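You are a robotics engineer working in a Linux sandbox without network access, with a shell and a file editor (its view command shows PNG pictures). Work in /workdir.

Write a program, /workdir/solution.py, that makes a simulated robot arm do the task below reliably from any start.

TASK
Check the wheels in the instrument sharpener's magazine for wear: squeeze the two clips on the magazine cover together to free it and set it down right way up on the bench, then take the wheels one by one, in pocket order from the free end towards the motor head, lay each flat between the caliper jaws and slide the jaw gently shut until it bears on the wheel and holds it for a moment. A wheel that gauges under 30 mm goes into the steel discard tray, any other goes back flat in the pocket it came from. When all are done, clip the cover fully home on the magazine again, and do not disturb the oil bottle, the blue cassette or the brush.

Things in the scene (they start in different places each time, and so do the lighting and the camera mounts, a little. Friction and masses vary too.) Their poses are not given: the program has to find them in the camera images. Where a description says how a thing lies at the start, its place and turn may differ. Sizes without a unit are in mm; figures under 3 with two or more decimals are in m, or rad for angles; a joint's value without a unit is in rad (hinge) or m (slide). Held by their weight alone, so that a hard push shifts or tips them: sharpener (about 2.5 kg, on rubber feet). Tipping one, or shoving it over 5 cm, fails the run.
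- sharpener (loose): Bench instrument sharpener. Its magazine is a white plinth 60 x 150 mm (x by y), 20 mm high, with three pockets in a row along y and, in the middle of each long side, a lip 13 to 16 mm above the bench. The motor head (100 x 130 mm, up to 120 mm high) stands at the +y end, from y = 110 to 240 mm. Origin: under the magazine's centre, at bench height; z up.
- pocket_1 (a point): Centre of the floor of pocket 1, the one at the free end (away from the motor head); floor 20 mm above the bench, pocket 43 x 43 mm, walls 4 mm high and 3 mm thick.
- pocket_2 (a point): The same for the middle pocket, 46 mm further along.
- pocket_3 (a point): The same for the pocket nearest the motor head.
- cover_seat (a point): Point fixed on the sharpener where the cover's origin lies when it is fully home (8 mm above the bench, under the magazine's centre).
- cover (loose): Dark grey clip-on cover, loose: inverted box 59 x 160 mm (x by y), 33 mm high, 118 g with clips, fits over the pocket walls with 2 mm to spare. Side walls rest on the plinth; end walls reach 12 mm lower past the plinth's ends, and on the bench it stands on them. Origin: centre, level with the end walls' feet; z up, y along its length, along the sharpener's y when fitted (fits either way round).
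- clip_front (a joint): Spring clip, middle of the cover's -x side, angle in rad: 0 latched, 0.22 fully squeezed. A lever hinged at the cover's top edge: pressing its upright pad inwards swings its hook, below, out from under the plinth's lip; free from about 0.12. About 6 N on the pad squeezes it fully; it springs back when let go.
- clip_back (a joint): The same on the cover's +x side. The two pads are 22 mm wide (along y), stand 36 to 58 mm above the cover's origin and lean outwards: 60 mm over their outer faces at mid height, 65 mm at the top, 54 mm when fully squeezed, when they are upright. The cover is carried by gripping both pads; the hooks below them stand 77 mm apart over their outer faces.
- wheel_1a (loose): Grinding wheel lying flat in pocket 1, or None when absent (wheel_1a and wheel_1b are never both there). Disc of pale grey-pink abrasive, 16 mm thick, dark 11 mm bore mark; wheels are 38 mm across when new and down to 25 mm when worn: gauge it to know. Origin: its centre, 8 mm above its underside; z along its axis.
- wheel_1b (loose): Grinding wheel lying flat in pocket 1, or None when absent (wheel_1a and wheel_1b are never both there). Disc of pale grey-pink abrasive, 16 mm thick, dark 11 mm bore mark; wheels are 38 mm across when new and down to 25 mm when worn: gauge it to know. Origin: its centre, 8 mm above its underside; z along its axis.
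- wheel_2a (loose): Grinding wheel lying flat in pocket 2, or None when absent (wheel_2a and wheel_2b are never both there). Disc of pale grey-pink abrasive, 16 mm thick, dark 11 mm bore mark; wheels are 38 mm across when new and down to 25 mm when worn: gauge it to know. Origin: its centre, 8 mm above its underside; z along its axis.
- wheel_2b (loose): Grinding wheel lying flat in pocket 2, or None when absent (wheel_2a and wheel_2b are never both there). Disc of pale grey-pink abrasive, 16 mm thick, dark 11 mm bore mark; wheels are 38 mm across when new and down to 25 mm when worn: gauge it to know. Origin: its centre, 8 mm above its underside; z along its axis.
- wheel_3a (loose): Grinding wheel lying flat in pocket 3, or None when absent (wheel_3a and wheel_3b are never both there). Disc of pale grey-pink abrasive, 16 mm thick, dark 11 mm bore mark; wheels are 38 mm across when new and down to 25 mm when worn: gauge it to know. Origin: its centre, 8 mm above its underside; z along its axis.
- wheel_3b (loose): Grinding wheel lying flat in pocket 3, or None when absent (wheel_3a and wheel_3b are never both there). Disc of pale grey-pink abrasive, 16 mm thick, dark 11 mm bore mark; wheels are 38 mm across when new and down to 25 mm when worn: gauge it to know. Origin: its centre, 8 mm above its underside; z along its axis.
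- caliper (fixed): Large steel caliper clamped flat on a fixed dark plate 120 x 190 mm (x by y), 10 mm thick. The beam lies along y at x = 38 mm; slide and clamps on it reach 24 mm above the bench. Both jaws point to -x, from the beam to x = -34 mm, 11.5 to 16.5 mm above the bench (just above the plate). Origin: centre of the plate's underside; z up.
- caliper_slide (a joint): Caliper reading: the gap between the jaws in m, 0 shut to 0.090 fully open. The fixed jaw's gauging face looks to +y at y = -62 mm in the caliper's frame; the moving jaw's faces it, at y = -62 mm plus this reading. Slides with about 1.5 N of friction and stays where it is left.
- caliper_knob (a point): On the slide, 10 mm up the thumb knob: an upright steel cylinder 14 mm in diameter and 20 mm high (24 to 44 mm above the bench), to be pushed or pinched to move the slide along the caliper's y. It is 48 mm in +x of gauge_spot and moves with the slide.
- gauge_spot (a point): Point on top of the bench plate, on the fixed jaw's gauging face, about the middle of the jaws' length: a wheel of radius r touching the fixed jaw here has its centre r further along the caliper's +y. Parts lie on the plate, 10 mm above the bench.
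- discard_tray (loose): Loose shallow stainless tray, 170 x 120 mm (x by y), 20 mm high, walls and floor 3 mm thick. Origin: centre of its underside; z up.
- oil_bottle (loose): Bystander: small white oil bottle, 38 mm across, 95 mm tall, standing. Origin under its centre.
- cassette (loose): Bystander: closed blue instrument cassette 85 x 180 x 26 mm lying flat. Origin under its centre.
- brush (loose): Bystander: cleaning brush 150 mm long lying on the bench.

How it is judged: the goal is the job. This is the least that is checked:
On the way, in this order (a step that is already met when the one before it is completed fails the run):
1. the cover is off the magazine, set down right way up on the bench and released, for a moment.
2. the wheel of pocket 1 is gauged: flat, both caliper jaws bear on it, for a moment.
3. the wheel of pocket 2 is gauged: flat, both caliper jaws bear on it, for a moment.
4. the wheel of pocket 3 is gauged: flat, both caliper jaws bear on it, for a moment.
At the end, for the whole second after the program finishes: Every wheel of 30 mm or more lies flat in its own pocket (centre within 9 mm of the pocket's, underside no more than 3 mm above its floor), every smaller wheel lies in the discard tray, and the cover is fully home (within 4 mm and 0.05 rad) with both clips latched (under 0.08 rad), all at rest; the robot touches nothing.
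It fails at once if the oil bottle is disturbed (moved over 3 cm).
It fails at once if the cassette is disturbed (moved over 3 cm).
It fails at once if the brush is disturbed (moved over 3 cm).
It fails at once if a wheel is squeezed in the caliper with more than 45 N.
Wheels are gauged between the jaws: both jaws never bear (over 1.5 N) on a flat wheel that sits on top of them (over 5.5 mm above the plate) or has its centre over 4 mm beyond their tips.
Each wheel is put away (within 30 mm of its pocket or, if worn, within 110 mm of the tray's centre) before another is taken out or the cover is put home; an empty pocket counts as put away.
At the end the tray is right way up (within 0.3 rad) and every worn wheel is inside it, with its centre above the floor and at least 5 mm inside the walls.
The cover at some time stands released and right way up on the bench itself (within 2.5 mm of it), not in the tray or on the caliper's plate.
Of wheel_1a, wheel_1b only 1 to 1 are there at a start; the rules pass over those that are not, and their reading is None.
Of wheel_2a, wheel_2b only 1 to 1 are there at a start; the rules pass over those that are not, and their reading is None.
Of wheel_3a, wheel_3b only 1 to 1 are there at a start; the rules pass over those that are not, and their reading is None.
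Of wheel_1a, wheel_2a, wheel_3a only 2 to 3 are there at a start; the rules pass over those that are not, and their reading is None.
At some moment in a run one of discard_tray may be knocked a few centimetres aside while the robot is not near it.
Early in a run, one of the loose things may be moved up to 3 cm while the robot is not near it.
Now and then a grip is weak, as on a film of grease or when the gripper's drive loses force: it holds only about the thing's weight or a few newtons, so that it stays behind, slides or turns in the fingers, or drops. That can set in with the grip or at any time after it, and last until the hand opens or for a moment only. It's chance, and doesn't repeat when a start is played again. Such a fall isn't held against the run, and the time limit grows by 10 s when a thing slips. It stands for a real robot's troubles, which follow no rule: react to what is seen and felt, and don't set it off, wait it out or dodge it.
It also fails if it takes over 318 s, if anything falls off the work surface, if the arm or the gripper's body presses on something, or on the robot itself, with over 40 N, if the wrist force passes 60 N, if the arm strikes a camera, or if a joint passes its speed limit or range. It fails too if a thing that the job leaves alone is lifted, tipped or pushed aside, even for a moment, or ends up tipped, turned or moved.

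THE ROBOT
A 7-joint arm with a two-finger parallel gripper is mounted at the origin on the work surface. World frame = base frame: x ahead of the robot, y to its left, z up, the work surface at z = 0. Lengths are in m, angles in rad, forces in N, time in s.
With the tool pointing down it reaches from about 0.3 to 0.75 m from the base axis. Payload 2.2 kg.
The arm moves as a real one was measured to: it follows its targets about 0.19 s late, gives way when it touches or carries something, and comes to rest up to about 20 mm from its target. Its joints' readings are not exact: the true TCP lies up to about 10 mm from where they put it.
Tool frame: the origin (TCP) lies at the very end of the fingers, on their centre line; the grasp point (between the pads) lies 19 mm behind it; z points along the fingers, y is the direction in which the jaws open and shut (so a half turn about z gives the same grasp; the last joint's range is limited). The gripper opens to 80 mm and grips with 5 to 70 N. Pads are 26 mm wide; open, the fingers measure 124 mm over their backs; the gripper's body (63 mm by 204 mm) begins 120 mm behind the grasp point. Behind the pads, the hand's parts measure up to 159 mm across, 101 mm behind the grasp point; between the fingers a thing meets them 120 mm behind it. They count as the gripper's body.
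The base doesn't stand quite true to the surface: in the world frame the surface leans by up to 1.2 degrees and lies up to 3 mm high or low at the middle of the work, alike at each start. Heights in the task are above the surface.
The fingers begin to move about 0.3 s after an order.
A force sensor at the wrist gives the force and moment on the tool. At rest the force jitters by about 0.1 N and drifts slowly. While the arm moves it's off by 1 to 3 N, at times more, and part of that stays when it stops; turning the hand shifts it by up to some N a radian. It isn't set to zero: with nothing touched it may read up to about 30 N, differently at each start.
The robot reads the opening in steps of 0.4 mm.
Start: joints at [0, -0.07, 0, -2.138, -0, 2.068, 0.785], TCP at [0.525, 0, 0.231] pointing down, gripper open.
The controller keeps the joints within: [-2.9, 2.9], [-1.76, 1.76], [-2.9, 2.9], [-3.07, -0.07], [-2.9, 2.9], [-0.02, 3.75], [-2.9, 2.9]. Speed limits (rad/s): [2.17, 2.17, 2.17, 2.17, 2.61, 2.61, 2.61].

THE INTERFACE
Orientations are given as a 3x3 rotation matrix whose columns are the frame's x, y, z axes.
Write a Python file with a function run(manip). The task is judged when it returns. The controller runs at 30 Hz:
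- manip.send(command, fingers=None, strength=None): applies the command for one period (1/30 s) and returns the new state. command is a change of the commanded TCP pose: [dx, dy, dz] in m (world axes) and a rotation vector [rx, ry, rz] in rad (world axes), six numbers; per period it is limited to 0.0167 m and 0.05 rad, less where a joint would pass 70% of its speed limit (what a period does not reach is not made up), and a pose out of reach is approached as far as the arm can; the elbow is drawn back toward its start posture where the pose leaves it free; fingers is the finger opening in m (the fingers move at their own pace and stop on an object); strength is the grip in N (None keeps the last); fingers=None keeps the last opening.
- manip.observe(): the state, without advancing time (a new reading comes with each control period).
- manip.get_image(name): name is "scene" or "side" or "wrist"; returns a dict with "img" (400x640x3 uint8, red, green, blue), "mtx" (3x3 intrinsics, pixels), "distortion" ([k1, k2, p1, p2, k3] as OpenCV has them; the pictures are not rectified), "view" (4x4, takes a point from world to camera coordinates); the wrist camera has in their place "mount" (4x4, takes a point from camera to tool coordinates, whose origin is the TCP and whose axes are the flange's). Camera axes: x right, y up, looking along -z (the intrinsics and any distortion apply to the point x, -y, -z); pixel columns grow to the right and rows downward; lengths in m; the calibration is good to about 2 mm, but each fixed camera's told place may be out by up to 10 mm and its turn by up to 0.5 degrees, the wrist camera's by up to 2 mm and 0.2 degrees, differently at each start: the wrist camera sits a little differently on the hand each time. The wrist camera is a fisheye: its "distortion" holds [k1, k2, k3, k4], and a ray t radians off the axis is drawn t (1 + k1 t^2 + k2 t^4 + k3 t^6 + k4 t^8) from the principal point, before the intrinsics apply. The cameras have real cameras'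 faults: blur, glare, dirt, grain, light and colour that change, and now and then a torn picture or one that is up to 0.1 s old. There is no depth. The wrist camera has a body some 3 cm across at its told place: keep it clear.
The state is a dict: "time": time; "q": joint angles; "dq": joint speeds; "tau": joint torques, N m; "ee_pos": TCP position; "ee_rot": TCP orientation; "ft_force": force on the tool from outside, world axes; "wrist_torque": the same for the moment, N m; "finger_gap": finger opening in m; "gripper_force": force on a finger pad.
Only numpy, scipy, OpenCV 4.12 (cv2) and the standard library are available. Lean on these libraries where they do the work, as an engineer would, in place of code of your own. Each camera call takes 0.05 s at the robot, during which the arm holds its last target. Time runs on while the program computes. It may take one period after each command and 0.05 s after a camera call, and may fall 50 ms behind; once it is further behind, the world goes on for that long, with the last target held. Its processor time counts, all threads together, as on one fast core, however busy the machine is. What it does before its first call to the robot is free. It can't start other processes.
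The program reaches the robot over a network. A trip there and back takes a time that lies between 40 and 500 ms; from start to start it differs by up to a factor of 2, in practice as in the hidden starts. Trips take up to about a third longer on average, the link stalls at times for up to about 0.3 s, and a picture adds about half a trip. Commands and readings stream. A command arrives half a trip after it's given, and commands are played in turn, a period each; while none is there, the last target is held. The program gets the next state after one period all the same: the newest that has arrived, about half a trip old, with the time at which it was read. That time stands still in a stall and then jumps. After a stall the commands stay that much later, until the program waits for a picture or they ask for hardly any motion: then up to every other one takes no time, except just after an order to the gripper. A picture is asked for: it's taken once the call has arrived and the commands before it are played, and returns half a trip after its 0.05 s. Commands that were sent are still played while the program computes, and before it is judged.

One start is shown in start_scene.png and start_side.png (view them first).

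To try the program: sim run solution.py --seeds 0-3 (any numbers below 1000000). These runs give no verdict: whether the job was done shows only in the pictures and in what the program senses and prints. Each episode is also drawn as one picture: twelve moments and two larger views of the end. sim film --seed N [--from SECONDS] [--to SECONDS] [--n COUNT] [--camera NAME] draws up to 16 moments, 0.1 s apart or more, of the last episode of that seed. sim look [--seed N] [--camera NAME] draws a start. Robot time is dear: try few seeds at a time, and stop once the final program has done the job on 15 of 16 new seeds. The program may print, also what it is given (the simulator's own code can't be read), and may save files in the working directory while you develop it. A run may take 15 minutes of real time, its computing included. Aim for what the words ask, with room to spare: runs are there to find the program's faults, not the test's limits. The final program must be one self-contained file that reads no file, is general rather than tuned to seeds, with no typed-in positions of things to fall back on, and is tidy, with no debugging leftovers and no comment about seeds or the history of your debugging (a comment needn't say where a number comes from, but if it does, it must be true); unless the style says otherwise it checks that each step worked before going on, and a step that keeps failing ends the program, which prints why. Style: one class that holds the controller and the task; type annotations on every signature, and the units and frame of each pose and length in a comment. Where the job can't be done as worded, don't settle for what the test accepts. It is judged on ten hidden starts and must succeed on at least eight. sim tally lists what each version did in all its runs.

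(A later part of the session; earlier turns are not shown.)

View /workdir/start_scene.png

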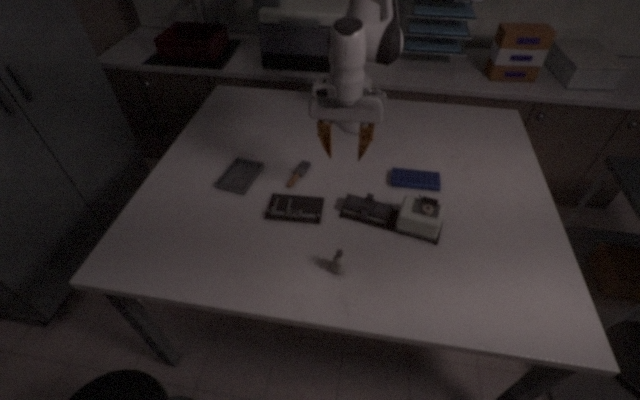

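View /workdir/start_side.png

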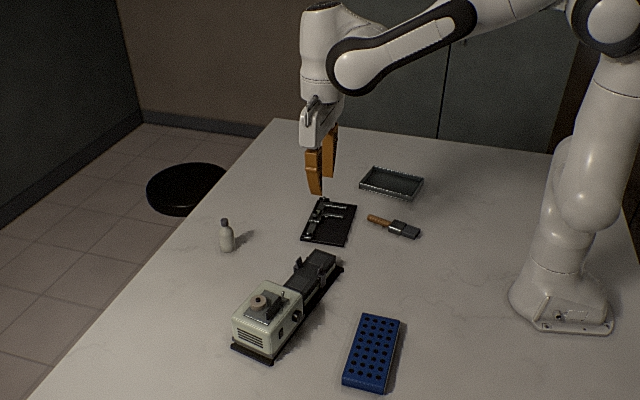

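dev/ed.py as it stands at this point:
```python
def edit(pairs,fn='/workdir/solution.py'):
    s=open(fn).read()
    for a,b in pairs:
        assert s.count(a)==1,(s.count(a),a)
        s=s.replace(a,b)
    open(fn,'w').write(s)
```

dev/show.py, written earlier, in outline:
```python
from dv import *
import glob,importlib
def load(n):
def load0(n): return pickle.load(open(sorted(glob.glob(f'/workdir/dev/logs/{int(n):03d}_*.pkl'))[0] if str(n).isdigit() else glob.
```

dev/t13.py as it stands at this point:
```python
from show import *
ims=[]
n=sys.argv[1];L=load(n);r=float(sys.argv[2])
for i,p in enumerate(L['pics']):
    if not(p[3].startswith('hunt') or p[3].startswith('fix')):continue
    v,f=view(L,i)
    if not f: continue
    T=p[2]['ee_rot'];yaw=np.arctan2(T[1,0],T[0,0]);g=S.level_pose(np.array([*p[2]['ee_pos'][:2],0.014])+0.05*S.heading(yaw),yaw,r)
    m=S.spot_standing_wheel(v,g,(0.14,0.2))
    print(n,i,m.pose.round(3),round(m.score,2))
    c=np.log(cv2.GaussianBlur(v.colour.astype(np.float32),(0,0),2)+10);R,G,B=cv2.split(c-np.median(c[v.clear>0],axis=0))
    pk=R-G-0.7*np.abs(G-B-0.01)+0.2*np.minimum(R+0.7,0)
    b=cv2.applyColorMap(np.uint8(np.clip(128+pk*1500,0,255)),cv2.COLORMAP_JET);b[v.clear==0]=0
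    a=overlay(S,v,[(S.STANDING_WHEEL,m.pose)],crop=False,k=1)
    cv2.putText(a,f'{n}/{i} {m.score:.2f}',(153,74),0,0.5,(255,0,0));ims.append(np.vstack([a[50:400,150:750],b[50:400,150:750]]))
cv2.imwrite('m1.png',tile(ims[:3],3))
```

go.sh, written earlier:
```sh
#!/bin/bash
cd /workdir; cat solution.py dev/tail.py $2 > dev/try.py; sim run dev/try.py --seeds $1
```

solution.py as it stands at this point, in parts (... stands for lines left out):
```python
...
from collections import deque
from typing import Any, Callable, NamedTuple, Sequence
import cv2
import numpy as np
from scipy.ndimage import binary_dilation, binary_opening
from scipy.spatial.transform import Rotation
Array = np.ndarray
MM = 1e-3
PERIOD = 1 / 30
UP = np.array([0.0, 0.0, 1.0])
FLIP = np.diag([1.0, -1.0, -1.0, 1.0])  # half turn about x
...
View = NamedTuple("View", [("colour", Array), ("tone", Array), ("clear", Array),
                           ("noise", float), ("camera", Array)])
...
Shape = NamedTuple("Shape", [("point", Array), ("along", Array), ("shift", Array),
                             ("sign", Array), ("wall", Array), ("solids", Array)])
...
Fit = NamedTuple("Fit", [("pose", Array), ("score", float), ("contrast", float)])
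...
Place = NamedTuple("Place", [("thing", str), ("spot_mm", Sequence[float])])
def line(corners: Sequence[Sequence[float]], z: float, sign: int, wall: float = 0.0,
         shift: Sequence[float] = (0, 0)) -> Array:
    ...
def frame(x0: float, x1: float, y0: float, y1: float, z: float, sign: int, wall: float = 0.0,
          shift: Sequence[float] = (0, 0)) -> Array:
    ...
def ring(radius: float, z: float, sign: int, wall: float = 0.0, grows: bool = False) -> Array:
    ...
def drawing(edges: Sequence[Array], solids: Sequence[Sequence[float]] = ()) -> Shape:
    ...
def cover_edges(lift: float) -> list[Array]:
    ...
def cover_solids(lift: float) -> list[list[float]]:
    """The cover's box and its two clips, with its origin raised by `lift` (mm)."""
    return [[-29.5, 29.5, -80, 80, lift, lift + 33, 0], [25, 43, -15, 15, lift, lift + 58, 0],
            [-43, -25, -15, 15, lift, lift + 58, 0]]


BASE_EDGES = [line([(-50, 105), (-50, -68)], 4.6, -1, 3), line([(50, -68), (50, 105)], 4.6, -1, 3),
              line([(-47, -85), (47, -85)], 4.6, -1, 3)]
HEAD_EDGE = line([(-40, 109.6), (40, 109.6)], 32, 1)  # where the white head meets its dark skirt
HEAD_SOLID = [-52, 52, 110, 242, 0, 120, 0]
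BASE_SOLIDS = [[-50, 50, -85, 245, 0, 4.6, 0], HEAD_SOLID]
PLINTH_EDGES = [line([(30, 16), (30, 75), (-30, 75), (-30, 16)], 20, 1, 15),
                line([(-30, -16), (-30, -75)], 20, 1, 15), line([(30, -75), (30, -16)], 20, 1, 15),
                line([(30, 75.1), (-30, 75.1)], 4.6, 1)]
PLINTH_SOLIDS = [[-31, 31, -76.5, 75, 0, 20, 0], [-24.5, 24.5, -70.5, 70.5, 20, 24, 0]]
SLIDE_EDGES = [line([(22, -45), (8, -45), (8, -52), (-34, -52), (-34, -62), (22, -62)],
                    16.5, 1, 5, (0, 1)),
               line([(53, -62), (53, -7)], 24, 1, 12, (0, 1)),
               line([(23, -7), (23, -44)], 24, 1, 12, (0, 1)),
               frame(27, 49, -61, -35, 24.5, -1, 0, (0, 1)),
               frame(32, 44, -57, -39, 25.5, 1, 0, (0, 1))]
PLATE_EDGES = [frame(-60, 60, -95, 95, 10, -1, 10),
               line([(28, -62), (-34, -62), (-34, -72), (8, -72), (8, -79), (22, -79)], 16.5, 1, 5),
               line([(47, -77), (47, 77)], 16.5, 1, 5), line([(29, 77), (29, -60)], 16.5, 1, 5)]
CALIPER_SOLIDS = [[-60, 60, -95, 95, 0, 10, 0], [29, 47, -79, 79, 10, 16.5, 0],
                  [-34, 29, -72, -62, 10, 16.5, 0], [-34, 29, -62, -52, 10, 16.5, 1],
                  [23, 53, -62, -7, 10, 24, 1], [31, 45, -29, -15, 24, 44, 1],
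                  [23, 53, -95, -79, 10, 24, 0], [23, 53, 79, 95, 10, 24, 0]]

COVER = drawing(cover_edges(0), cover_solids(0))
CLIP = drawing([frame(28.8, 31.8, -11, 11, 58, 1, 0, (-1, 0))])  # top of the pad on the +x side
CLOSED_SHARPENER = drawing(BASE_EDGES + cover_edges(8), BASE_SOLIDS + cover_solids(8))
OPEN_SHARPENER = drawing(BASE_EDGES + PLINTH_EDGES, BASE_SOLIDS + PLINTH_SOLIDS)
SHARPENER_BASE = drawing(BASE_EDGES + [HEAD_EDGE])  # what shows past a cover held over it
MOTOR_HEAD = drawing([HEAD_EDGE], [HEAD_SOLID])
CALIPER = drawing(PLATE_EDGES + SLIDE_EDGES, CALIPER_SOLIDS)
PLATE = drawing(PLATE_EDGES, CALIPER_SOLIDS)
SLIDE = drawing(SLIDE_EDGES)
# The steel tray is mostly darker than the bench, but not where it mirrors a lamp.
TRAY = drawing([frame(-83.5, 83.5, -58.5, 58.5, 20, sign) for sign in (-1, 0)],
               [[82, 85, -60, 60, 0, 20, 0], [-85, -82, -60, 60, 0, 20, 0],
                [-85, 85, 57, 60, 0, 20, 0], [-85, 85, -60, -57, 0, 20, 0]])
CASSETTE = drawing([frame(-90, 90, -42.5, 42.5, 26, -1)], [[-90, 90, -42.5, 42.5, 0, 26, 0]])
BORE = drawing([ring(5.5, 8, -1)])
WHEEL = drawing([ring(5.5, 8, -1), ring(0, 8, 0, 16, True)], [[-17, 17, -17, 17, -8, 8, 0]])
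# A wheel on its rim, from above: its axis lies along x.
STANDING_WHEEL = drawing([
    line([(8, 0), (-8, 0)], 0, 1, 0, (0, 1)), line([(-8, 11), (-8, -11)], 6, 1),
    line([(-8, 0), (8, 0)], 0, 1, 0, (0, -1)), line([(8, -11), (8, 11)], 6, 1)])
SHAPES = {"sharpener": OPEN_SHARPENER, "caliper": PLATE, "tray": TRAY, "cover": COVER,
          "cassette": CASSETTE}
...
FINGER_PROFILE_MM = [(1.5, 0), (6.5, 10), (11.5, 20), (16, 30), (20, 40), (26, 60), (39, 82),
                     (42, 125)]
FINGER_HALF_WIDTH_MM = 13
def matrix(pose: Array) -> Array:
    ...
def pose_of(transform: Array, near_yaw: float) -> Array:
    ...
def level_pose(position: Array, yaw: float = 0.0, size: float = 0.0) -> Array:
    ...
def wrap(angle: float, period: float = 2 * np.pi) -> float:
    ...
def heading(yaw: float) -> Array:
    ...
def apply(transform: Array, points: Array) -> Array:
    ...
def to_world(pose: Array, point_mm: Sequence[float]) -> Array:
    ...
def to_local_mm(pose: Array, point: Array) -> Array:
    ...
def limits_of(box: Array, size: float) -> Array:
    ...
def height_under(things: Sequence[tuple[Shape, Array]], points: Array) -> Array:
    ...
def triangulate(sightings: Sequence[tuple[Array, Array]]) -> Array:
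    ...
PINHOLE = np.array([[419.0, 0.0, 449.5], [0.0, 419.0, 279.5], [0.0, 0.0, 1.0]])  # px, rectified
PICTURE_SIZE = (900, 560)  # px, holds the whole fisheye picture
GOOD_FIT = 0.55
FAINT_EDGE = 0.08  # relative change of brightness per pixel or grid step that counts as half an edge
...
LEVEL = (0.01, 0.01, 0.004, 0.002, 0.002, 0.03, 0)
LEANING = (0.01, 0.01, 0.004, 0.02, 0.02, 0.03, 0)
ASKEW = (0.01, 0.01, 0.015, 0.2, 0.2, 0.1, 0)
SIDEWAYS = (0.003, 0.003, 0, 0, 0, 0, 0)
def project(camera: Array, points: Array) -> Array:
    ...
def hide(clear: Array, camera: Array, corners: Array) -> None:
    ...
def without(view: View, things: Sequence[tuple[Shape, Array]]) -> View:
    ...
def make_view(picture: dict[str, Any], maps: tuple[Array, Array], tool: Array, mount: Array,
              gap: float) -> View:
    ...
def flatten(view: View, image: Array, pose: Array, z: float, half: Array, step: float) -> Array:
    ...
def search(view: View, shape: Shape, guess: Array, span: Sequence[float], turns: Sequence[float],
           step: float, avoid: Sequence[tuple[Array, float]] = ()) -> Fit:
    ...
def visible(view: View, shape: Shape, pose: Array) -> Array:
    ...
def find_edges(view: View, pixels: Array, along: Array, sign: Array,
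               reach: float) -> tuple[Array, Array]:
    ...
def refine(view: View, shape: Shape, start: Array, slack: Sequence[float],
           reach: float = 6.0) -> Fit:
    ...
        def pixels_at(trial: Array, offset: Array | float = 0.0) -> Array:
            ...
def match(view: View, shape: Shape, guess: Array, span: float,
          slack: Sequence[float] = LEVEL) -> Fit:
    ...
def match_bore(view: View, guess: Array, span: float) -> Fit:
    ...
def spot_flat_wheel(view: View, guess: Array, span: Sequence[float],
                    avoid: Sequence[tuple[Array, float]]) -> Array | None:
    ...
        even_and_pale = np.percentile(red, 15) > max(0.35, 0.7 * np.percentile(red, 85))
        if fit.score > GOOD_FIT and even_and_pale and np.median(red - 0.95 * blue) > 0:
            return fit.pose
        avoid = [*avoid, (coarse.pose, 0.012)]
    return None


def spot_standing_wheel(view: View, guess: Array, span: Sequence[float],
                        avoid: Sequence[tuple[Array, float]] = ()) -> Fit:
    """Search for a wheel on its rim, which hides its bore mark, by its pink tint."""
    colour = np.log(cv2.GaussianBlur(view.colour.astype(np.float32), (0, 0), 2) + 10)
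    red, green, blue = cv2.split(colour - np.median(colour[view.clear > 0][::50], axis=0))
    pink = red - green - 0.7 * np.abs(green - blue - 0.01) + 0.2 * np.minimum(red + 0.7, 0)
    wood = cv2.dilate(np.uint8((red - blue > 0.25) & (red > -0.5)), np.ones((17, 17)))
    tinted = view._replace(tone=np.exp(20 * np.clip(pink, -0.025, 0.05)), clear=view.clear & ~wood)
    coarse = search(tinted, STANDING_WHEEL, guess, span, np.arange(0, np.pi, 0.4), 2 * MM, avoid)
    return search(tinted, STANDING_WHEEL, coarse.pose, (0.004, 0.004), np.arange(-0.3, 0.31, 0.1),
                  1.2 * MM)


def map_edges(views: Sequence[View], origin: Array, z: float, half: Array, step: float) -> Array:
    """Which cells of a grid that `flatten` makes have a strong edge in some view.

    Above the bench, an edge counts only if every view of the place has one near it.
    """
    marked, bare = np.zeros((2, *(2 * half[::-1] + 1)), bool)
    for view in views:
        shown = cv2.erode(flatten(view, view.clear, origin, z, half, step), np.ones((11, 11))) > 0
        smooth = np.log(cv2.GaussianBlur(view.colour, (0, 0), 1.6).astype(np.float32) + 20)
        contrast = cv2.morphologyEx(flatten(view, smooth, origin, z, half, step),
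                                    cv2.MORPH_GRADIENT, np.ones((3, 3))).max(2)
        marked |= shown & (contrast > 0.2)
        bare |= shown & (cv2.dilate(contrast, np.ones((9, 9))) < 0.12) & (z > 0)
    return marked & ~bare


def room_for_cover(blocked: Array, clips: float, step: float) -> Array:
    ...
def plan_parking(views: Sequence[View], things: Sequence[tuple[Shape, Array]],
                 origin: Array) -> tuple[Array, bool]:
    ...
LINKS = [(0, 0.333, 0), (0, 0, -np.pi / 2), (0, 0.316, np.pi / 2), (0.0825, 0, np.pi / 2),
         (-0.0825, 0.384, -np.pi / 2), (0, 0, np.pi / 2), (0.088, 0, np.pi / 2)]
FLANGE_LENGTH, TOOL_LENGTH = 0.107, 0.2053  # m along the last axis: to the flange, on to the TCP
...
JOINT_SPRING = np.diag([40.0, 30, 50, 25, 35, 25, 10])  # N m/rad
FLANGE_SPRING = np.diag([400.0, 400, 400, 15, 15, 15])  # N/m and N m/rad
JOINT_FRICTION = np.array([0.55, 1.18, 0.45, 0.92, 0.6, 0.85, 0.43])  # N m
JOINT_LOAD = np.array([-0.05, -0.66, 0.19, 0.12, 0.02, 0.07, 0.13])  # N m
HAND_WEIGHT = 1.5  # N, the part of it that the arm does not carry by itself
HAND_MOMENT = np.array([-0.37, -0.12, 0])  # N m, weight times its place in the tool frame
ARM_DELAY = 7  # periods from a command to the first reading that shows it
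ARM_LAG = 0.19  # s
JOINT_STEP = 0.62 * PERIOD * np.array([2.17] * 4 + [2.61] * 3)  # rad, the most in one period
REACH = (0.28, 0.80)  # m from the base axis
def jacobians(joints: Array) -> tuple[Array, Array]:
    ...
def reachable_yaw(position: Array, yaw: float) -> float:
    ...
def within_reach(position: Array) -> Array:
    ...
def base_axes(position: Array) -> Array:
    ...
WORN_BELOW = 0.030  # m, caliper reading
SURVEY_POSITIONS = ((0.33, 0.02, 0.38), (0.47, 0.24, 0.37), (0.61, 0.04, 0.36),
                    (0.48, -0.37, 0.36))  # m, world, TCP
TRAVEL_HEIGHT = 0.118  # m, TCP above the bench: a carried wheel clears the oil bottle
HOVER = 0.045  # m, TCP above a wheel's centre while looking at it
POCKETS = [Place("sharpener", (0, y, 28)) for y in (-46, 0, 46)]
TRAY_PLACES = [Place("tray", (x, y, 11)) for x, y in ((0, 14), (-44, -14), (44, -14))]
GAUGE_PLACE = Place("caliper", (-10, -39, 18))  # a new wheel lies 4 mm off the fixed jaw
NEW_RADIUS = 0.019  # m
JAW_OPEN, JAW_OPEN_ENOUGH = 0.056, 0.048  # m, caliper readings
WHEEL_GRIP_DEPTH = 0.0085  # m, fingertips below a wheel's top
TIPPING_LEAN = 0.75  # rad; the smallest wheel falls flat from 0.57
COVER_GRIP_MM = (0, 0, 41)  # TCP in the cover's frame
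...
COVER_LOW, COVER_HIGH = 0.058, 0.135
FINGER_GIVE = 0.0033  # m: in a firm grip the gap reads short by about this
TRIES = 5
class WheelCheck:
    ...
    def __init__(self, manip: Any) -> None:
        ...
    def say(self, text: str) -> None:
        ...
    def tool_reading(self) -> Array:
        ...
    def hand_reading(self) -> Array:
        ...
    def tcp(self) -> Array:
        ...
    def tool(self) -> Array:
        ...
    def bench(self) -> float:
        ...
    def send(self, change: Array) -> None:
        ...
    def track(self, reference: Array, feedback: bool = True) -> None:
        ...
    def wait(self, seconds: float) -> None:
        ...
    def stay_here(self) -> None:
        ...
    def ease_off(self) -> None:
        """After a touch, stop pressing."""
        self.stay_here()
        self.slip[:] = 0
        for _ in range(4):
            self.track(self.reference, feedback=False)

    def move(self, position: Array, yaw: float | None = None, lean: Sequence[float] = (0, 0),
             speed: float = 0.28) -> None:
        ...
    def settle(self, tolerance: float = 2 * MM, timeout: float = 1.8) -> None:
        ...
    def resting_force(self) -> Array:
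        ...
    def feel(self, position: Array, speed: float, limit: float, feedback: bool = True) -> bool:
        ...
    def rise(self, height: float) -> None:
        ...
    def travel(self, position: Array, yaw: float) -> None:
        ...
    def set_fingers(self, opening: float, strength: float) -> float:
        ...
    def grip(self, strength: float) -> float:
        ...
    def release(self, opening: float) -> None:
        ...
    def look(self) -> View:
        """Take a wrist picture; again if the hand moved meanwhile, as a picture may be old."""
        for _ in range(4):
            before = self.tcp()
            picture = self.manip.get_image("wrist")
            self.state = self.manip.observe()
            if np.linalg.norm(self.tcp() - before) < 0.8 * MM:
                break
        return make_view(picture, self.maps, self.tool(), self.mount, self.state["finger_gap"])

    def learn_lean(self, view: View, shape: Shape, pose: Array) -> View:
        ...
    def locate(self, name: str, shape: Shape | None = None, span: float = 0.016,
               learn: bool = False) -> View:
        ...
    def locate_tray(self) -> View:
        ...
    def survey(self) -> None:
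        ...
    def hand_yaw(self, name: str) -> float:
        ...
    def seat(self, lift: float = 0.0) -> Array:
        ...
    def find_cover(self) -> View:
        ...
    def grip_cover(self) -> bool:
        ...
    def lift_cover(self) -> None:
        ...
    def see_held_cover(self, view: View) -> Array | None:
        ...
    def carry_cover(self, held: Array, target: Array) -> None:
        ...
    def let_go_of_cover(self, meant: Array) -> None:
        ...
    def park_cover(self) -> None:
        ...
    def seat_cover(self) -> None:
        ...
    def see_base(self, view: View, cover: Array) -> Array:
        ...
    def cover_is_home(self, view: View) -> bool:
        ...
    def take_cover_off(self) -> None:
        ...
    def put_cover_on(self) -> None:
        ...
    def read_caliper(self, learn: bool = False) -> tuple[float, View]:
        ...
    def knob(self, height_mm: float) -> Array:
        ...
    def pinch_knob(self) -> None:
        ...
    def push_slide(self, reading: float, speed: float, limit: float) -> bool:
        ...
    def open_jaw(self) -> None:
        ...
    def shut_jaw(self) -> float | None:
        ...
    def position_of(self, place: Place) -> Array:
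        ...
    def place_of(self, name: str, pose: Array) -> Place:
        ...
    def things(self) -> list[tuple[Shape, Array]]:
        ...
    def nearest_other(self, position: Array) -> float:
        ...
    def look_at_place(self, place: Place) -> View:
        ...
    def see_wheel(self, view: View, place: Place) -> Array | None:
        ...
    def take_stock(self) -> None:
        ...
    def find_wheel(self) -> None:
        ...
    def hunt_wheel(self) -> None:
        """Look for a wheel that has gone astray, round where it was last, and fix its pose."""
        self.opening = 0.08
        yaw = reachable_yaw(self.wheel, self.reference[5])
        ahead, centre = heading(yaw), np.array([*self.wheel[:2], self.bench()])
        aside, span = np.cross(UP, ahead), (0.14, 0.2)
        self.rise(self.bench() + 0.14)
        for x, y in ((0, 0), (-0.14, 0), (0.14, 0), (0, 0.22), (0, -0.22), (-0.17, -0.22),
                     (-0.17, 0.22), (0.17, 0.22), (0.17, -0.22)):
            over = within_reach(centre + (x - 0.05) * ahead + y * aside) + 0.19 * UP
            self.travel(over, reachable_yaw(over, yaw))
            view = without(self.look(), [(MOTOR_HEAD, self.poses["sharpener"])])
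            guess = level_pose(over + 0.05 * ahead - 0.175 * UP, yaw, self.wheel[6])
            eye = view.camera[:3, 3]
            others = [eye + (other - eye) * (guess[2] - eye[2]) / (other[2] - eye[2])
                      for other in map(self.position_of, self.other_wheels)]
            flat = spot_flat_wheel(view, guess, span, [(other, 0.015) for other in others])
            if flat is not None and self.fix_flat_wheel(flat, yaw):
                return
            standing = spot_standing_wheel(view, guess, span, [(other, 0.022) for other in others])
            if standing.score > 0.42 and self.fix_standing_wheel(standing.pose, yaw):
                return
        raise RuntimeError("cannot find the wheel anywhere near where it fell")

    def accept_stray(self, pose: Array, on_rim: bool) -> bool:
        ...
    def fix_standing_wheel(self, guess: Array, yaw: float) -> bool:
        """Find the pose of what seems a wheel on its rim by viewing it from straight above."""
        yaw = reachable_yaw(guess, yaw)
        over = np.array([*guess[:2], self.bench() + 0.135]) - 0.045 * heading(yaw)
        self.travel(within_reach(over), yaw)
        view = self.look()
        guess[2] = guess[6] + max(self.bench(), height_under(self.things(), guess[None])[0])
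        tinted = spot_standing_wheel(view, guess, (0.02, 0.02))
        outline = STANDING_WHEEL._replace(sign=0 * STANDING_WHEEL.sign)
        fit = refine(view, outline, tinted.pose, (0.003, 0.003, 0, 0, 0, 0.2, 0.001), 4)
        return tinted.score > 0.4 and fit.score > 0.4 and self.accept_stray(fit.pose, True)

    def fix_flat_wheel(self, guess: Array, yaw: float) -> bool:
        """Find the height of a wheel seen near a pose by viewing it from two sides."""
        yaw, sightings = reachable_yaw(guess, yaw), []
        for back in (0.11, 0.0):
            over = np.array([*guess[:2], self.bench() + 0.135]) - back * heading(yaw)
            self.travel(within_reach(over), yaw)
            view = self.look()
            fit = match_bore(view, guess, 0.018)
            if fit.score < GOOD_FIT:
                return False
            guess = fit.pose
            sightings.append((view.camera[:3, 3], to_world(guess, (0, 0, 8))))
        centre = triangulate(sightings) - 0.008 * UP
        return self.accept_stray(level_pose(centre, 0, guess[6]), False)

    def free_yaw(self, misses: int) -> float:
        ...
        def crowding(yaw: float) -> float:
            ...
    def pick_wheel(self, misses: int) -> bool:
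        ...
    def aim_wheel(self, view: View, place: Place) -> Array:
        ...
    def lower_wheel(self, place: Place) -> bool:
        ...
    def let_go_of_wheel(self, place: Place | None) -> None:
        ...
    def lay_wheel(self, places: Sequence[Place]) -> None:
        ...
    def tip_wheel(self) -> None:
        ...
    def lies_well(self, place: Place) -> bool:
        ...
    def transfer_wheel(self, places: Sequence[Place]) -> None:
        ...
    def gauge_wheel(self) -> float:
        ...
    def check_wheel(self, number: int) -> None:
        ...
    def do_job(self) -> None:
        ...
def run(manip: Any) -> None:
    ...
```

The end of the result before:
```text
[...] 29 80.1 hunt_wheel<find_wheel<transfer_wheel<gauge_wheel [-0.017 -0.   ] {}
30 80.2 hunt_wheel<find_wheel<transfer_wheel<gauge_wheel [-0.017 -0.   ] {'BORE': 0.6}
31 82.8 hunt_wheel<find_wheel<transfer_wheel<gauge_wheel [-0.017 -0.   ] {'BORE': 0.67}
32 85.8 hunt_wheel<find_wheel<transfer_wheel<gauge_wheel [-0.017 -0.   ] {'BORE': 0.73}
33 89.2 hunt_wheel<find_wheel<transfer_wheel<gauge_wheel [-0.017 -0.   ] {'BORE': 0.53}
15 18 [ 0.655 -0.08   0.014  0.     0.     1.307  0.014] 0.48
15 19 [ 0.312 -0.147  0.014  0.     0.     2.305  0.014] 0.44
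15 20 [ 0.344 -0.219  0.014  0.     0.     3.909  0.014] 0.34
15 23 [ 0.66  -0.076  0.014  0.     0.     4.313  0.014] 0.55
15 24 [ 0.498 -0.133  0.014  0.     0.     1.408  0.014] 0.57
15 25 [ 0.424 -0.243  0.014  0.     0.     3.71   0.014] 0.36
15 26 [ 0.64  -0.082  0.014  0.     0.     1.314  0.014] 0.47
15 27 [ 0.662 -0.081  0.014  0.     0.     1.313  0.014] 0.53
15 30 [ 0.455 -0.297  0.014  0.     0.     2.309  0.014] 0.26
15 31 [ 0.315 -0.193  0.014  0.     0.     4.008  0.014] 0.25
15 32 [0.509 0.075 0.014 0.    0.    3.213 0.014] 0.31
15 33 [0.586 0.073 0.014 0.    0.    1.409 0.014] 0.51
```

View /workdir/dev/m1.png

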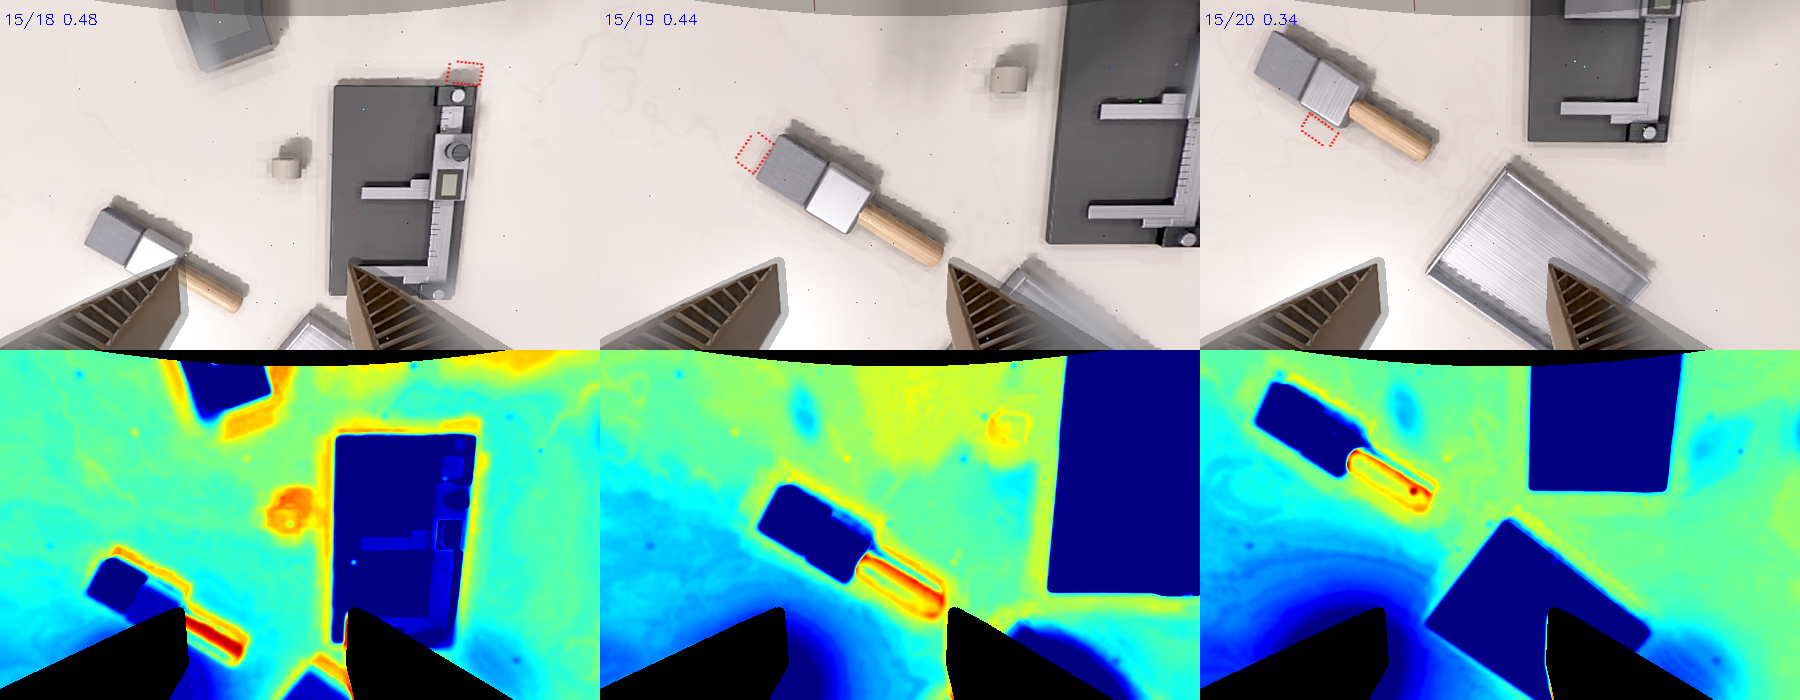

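```bash
cd /workdir/dev; python3 - <<'E'
from ed import edit
s=open('/workdir/solution.py').read()
def between(a,b): i=s.index(a);return s[i:s.index(b,i)]
edit([
(between('def spot_standing_wheel(','def map_edges'),'''def spot_standing_wheel(view: View, things: Sequence[tuple[Shape, Array]], guess: Array,
                        span: Sequence[float], avoid: Sequence[tuple[Array, float]] = ()) -> Fit:
    """Fit a wheel on its rim, which hides its bore mark; see `search`.

    On one of the posed `things` it shows by its pink tint, on the bench by its outline.
    """
    colour = np.log(cv2.GaussianBlur(view.colour.astype(np.float32), (0, 0), 2) + 10)
    red, green, blue = cv2.split(colour - np.median(colour[view.clear > 0][::50], axis=0))
    pink = red - green - 0.7 * np.abs(green - blue - 0.01) + 0.2 * np.minimum(red + 0.7, 0)
    wood = cv2.dilate(np.uint8((red - blue > 0.25) & (red > -0.5)), np.ones((17, 17)))
    view = view._replace(clear=view.clear & ~wood)
    tinted = view._replace(tone=np.exp(20 * np.clip(pink, -0.025, 0.05)))
    outline = STANDING_WHEEL._replace(sign=0 * STANDING_WHEEL.sign)
    best = Fit(guess, 0.0, 0.0)
    for seen, shape in ((tinted, STANDING_WHEEL), (without(view, things), outline)):
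        tried = list(avoid)
        for _ in range(3):
            start = search(seen, shape, guess, span, np.arange(0, np.pi, 0.26), 2 * MM, tried).pose
            tried.append((start, 0.006))
            fit = refine(view, outline, start, (0.003, 0.003, 0, 0, 0, 0.2, 0.001), 4)
            inside = project(view.camera, apply(matrix(fit.pose), ring(5, 10, 0)[:, :3]))
            pale, tint = (cv2.remap(image, inside[None].astype(np.float32), None, cv2.INTER_LINEAR)
                          for image in (red, pink))
            if pale.min() > -0.7 and np.median(tint) > -0.015 and fit.score > best.score:
                best = fit
    return best


'''),
])
E
cat > t13.py <<'E'
from show import *
import time
ims=[]
for n,r in ((9,.013),(15,.0135),(5,.019),(6,.019),(12,.013),(14,.013)):
  L=load(n);best=lambda k:[x for x in L['fits'] if x[1]==k and x[4]>0.6][-1][3]
  for i,p in enumerate(L['pics']):
    if not(p[3].startswith('hunt') or p[3].startswith('fix_st')):continue
    v,f=view(L,i)
    if not f: continue
    best=lambda k:[x for x in L['fits'] if x[1]==k and x[4]>0.6 and x[0]<i][-1][3]
    sh=best('OPEN_SHARPENER');th=[(S.OPEN_SHARPENER,sh),(S.PLATE,best('CALIPER')),(S.COVER,best('COVER'))]
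    T=p[2]['ee_rot'];yaw=np.arctan2(T[1,0],T[0,0]);g=S.level_pose(np.array([*p[2]['ee_pos'][:2],0.014])+0.05*S.heading(yaw),yaw,r)
    t=time.process_time();m=S.spot_standing_wheel(S.without(v,[(S.MOTOR_HEAD,sh)]),th,g,(0.14,0.2),[(S.to_world(sh,(0,y,28)),0.03) for y in(-46,0,46)]);t=time.process_time()-t
    a=overlay(S,v,[(S.STANDING_WHEEL,m.pose)],crop=False,k=2);x,y=np.clip((S.project(v.camera,m.pose[:3])*2).astype(int),90,(1700,1020));a=a[y-90:y+90,x-90:x+90].copy()
    cv2.putText(a,f'{n}/{i} {m.score:.2f} {m.contrast:.2f}',(3,14),0,0.5,(255,0,0));ims.append(a)
print(t)
cv2.imwrite('m1.png',tile(ims,11))
E
python3 t13.py
```

View /workdir/dev/m1.png

```text
0.118374235000001
```

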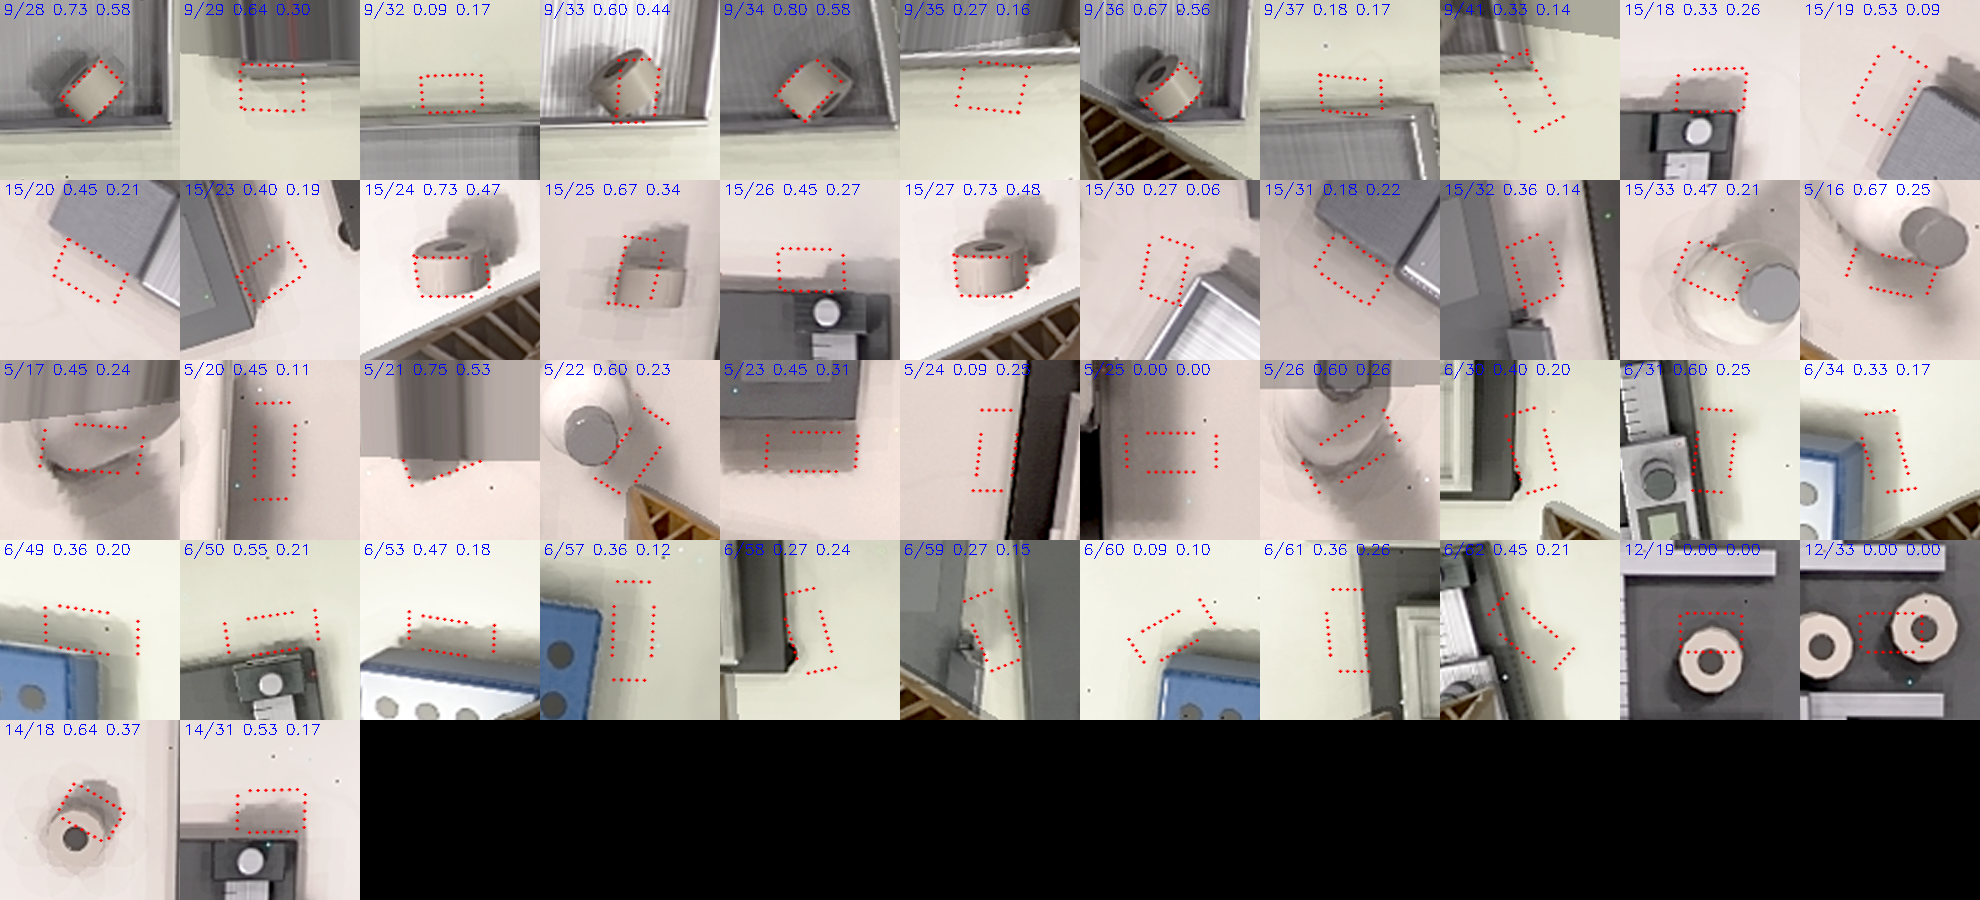

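```bash
cd /workdir/dev; python3 - <<'E'
from ed import edit
edit([
('''    outline = STANDING_WHEEL._replace(sign=0 * STANDING_WHEEL.sign)
    best = Fit(guess, 0.0, 0.0)
    for seen, shape in ((tinted, STANDING_WHEEL), (without(view, things), outline)):
''','''    shaded = without(view, things)._replace(tone=1 / np.clip(view.tone / np.median(view.tone),
                                                              0.6, 1.3) ** 3)
    outline = STANDING_WHEEL._replace(sign=0 * STANDING_WHEEL.sign)
    best = Fit(guess, 0.0, 0.0)
    for seen in (tinted, shaded):
'''),
('''        for _ in range(3):
            start = search(seen, shape, guess, span, np.arange(0, np.pi, 0.26), 2 * MM, tried).pose
''','''        for _ in range(4):
            start = search(seen, STANDING_WHEEL, guess, span, np.arange(0, np.pi, 0.26), 2 * MM,
                           tried).pose
'''),
('''            if pale.min() > -0.7 and np.median(tint) > -0.015 and fit.score > best.score:
''','''            if (pale.min() > -0.7 and np.median(tint) > -0.015 and fit.contrast > best.contrast
                    and visible(view, outline, fit.pose).all()):
'''),
('on the bench by its outline.','on the bench by being darker.'),
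])
E
python3 t13.py
```

View /workdir/dev/m1.png

```text
0.1578978899999992
```

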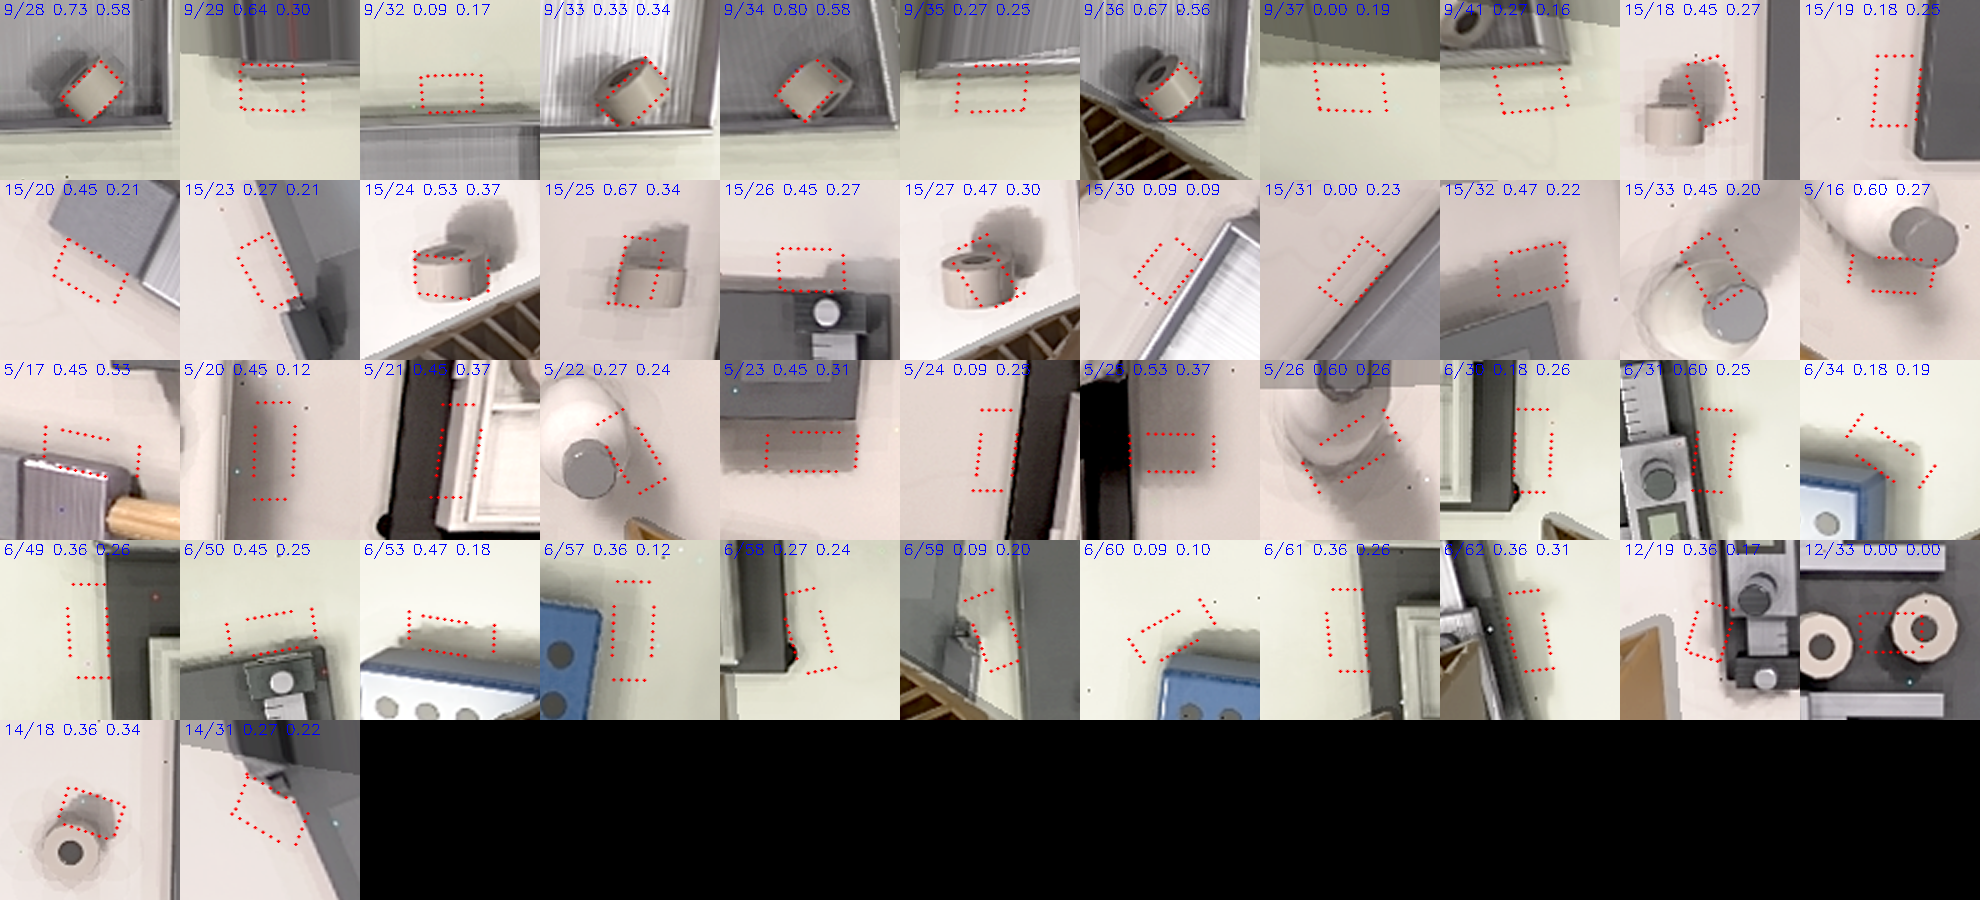

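```bash
cd /workdir/dev; python3 - <<'E'
from ed import edit
s=open('/workdir/solution.py').read()
def between(a,b): i=s.index(a);return s[i:s.index(b,i)]
edit([
(between('    shaded = without(view','    return best\n\n\ndef map_edges'),'''    bench = without(view, things)._replace(tone=np.maximum(view.tone, 0.7 * np.median(view.tone)))
    bench = bench._replace(tone=(bench.tone / 255) ** 3,
                           clear=bench.clear & ~cv2.dilate(np.uint8(pink < -0.04), np.ones((9, 9))))
    outline = STANDING_WHEEL._replace(sign=0 * STANDING_WHEEL.sign)
    best = Fit(guess, 0.0, 0.0)
    for seen, shape in ((tinted, STANDING_WHEEL), (bench, outline)):
        tried = list(avoid)
        for _ in range(4):
            start = search(seen, shape, guess, span, np.arange(0, np.pi, 0.26), 1.5 * MM, tried).pose
            tried.append((start, 0.005))
            fit = refine(view, outline, start, (0.003, 0.003, 0, 0, 0, 0.2, 0.001), 4)
            inside = project(view.camera, apply(matrix(fit.pose), ring(5, 10, 0)[:, :3]))
            pale, tint = (cv2.remap(image, inside[None].astype(np.float32), None, cv2.INTER_LINEAR)
                          for image in (red, pink))
            if (pale.min() > -0.7 and np.median(tint) > -0.015 and fit.score > best.score
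                    and fit.contrast > 0.25 and visible(view, outline, fit.pose).mean() > 0.8):
                best = fit
'''),
('on the bench by being darker.','on the bench by its outline.'),
])
E
python3 t13.py
```

View /workdir/dev/m1.png

```text
0.23251355900000092
```

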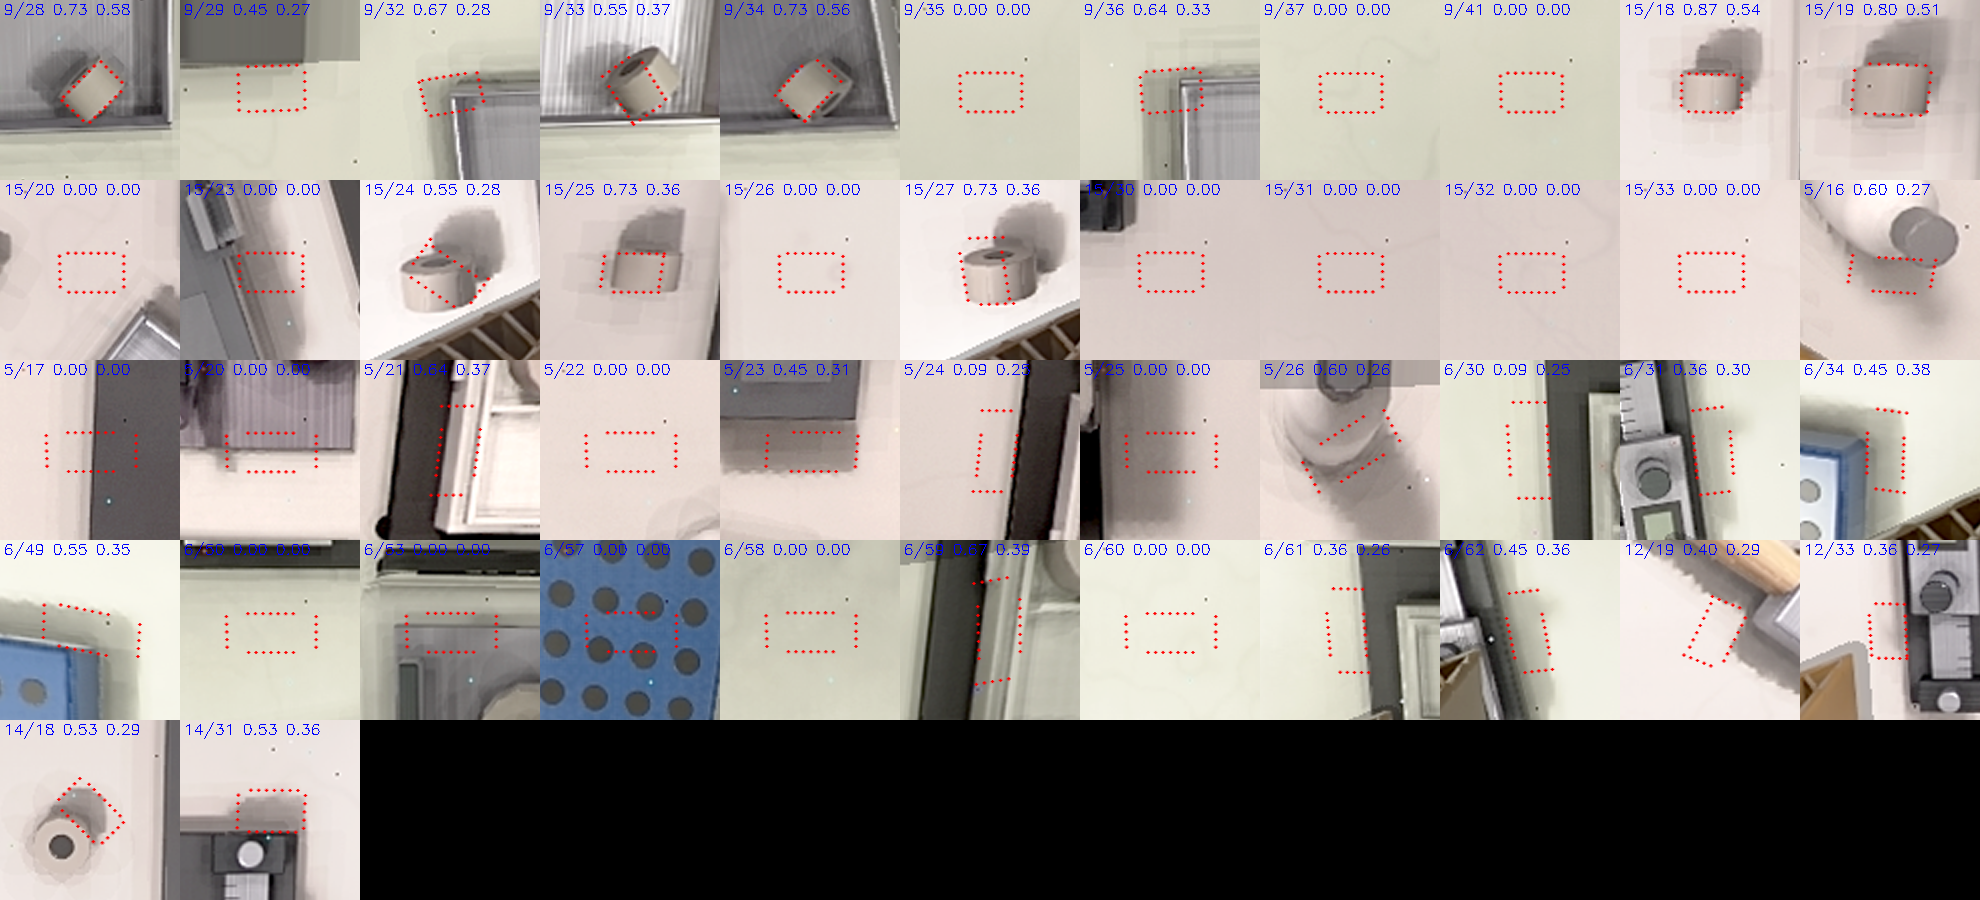

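```bash
cd /workdir/dev; python3 - <<'E'
from ed import edit
s=open('/workdir/solution.py').read()
def between(a,b): i=s.index(a);return s[i:s.index(b,i)]
edit([
('''and fit.score > best.score
                    and fit.contrast > 0.25 and visible''','''and fit.contrast > best.contrast
                    and fit.score > 0.5 and visible'''),
('''            standing = spot_standing_wheel(view, guess, span, [(other, 0.022) for other in others])
            if standing.score > 0.42 and''','''            standing = spot_standing_wheel(view, self.things(), guess, span,
                                           [(other, 0.022) for other in others])
            if standing.contrast > 0.33 and'''),
(between('        tinted = spot_standing_wheel(','    def fix_flat_wheel'),'''        fit = spot_standing_wheel(view, self.things(), guess, (0.02, 0.02))
        return fit.contrast > 0.42 and self.accept_stray(fit.pose, True)

'''),
('''            start = search(seen, shape, guess, span, np.arange(0, np.pi, 0.26), 1.5 * MM, tried).pose
''','''            start = search(seen, shape, guess, span, turns, 1.5 * MM, tried).pose
'''),
('''    best = Fit(guess, 0.0, 0.0)
    for seen, shape in''','''    best, turns = Fit(guess, 0.0, 0.0), np.arange(0, np.pi, 0.26)
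    for seen, shape in'''),
])
E
cd ..; time dev/go.sh 8 dev/stand.py
```

```text
seed 8: ran (176.47 s, 3.35 s of it while the program computed)
  peaks (forces smoothed over 0.04 s; joint_speed as a share of its limit): {'wrist_N': 5.05, 'joint_speed': 0.58}
  printed:
      9.6 s  caliper at [ 0.579 -0.186] m, turned -0.16 rad
      9.6 s  sharpener at [0.595 0.064] m, turned 0.16 rad
      9.6 s  cassette at [0.335 0.275] m, turned -1.25 rad
      9.6 s  tray at [ 0.474 -0.421] m, turned -0.85 rad
     31.6 s  the cover stands on the bench
     53.5 s  DEV standing the wheel
     64.5 s  found the wheel on its rim at [ 0.499 -0.131  0.014] m
     89.9 s  found the wheel flat at [ 0.586 -0.127  0.018] m
    122.8 s  DEV standing the wheel
    133.7 s  found the wheel on its rim at [ 0.584 -0.131  0.021] m
    158.7 s  found the wheel flat at [ 0.586 -0.129  0.018] m
    174.3 s  stopped: DEV end
    log dev/logs/016_23f1.pkl
seed 8 drawn, picture: /workdir/pics/film_19_8.png
1 run

real	2m9.318s
user	0m0.040s
sys	0m0.007s
```

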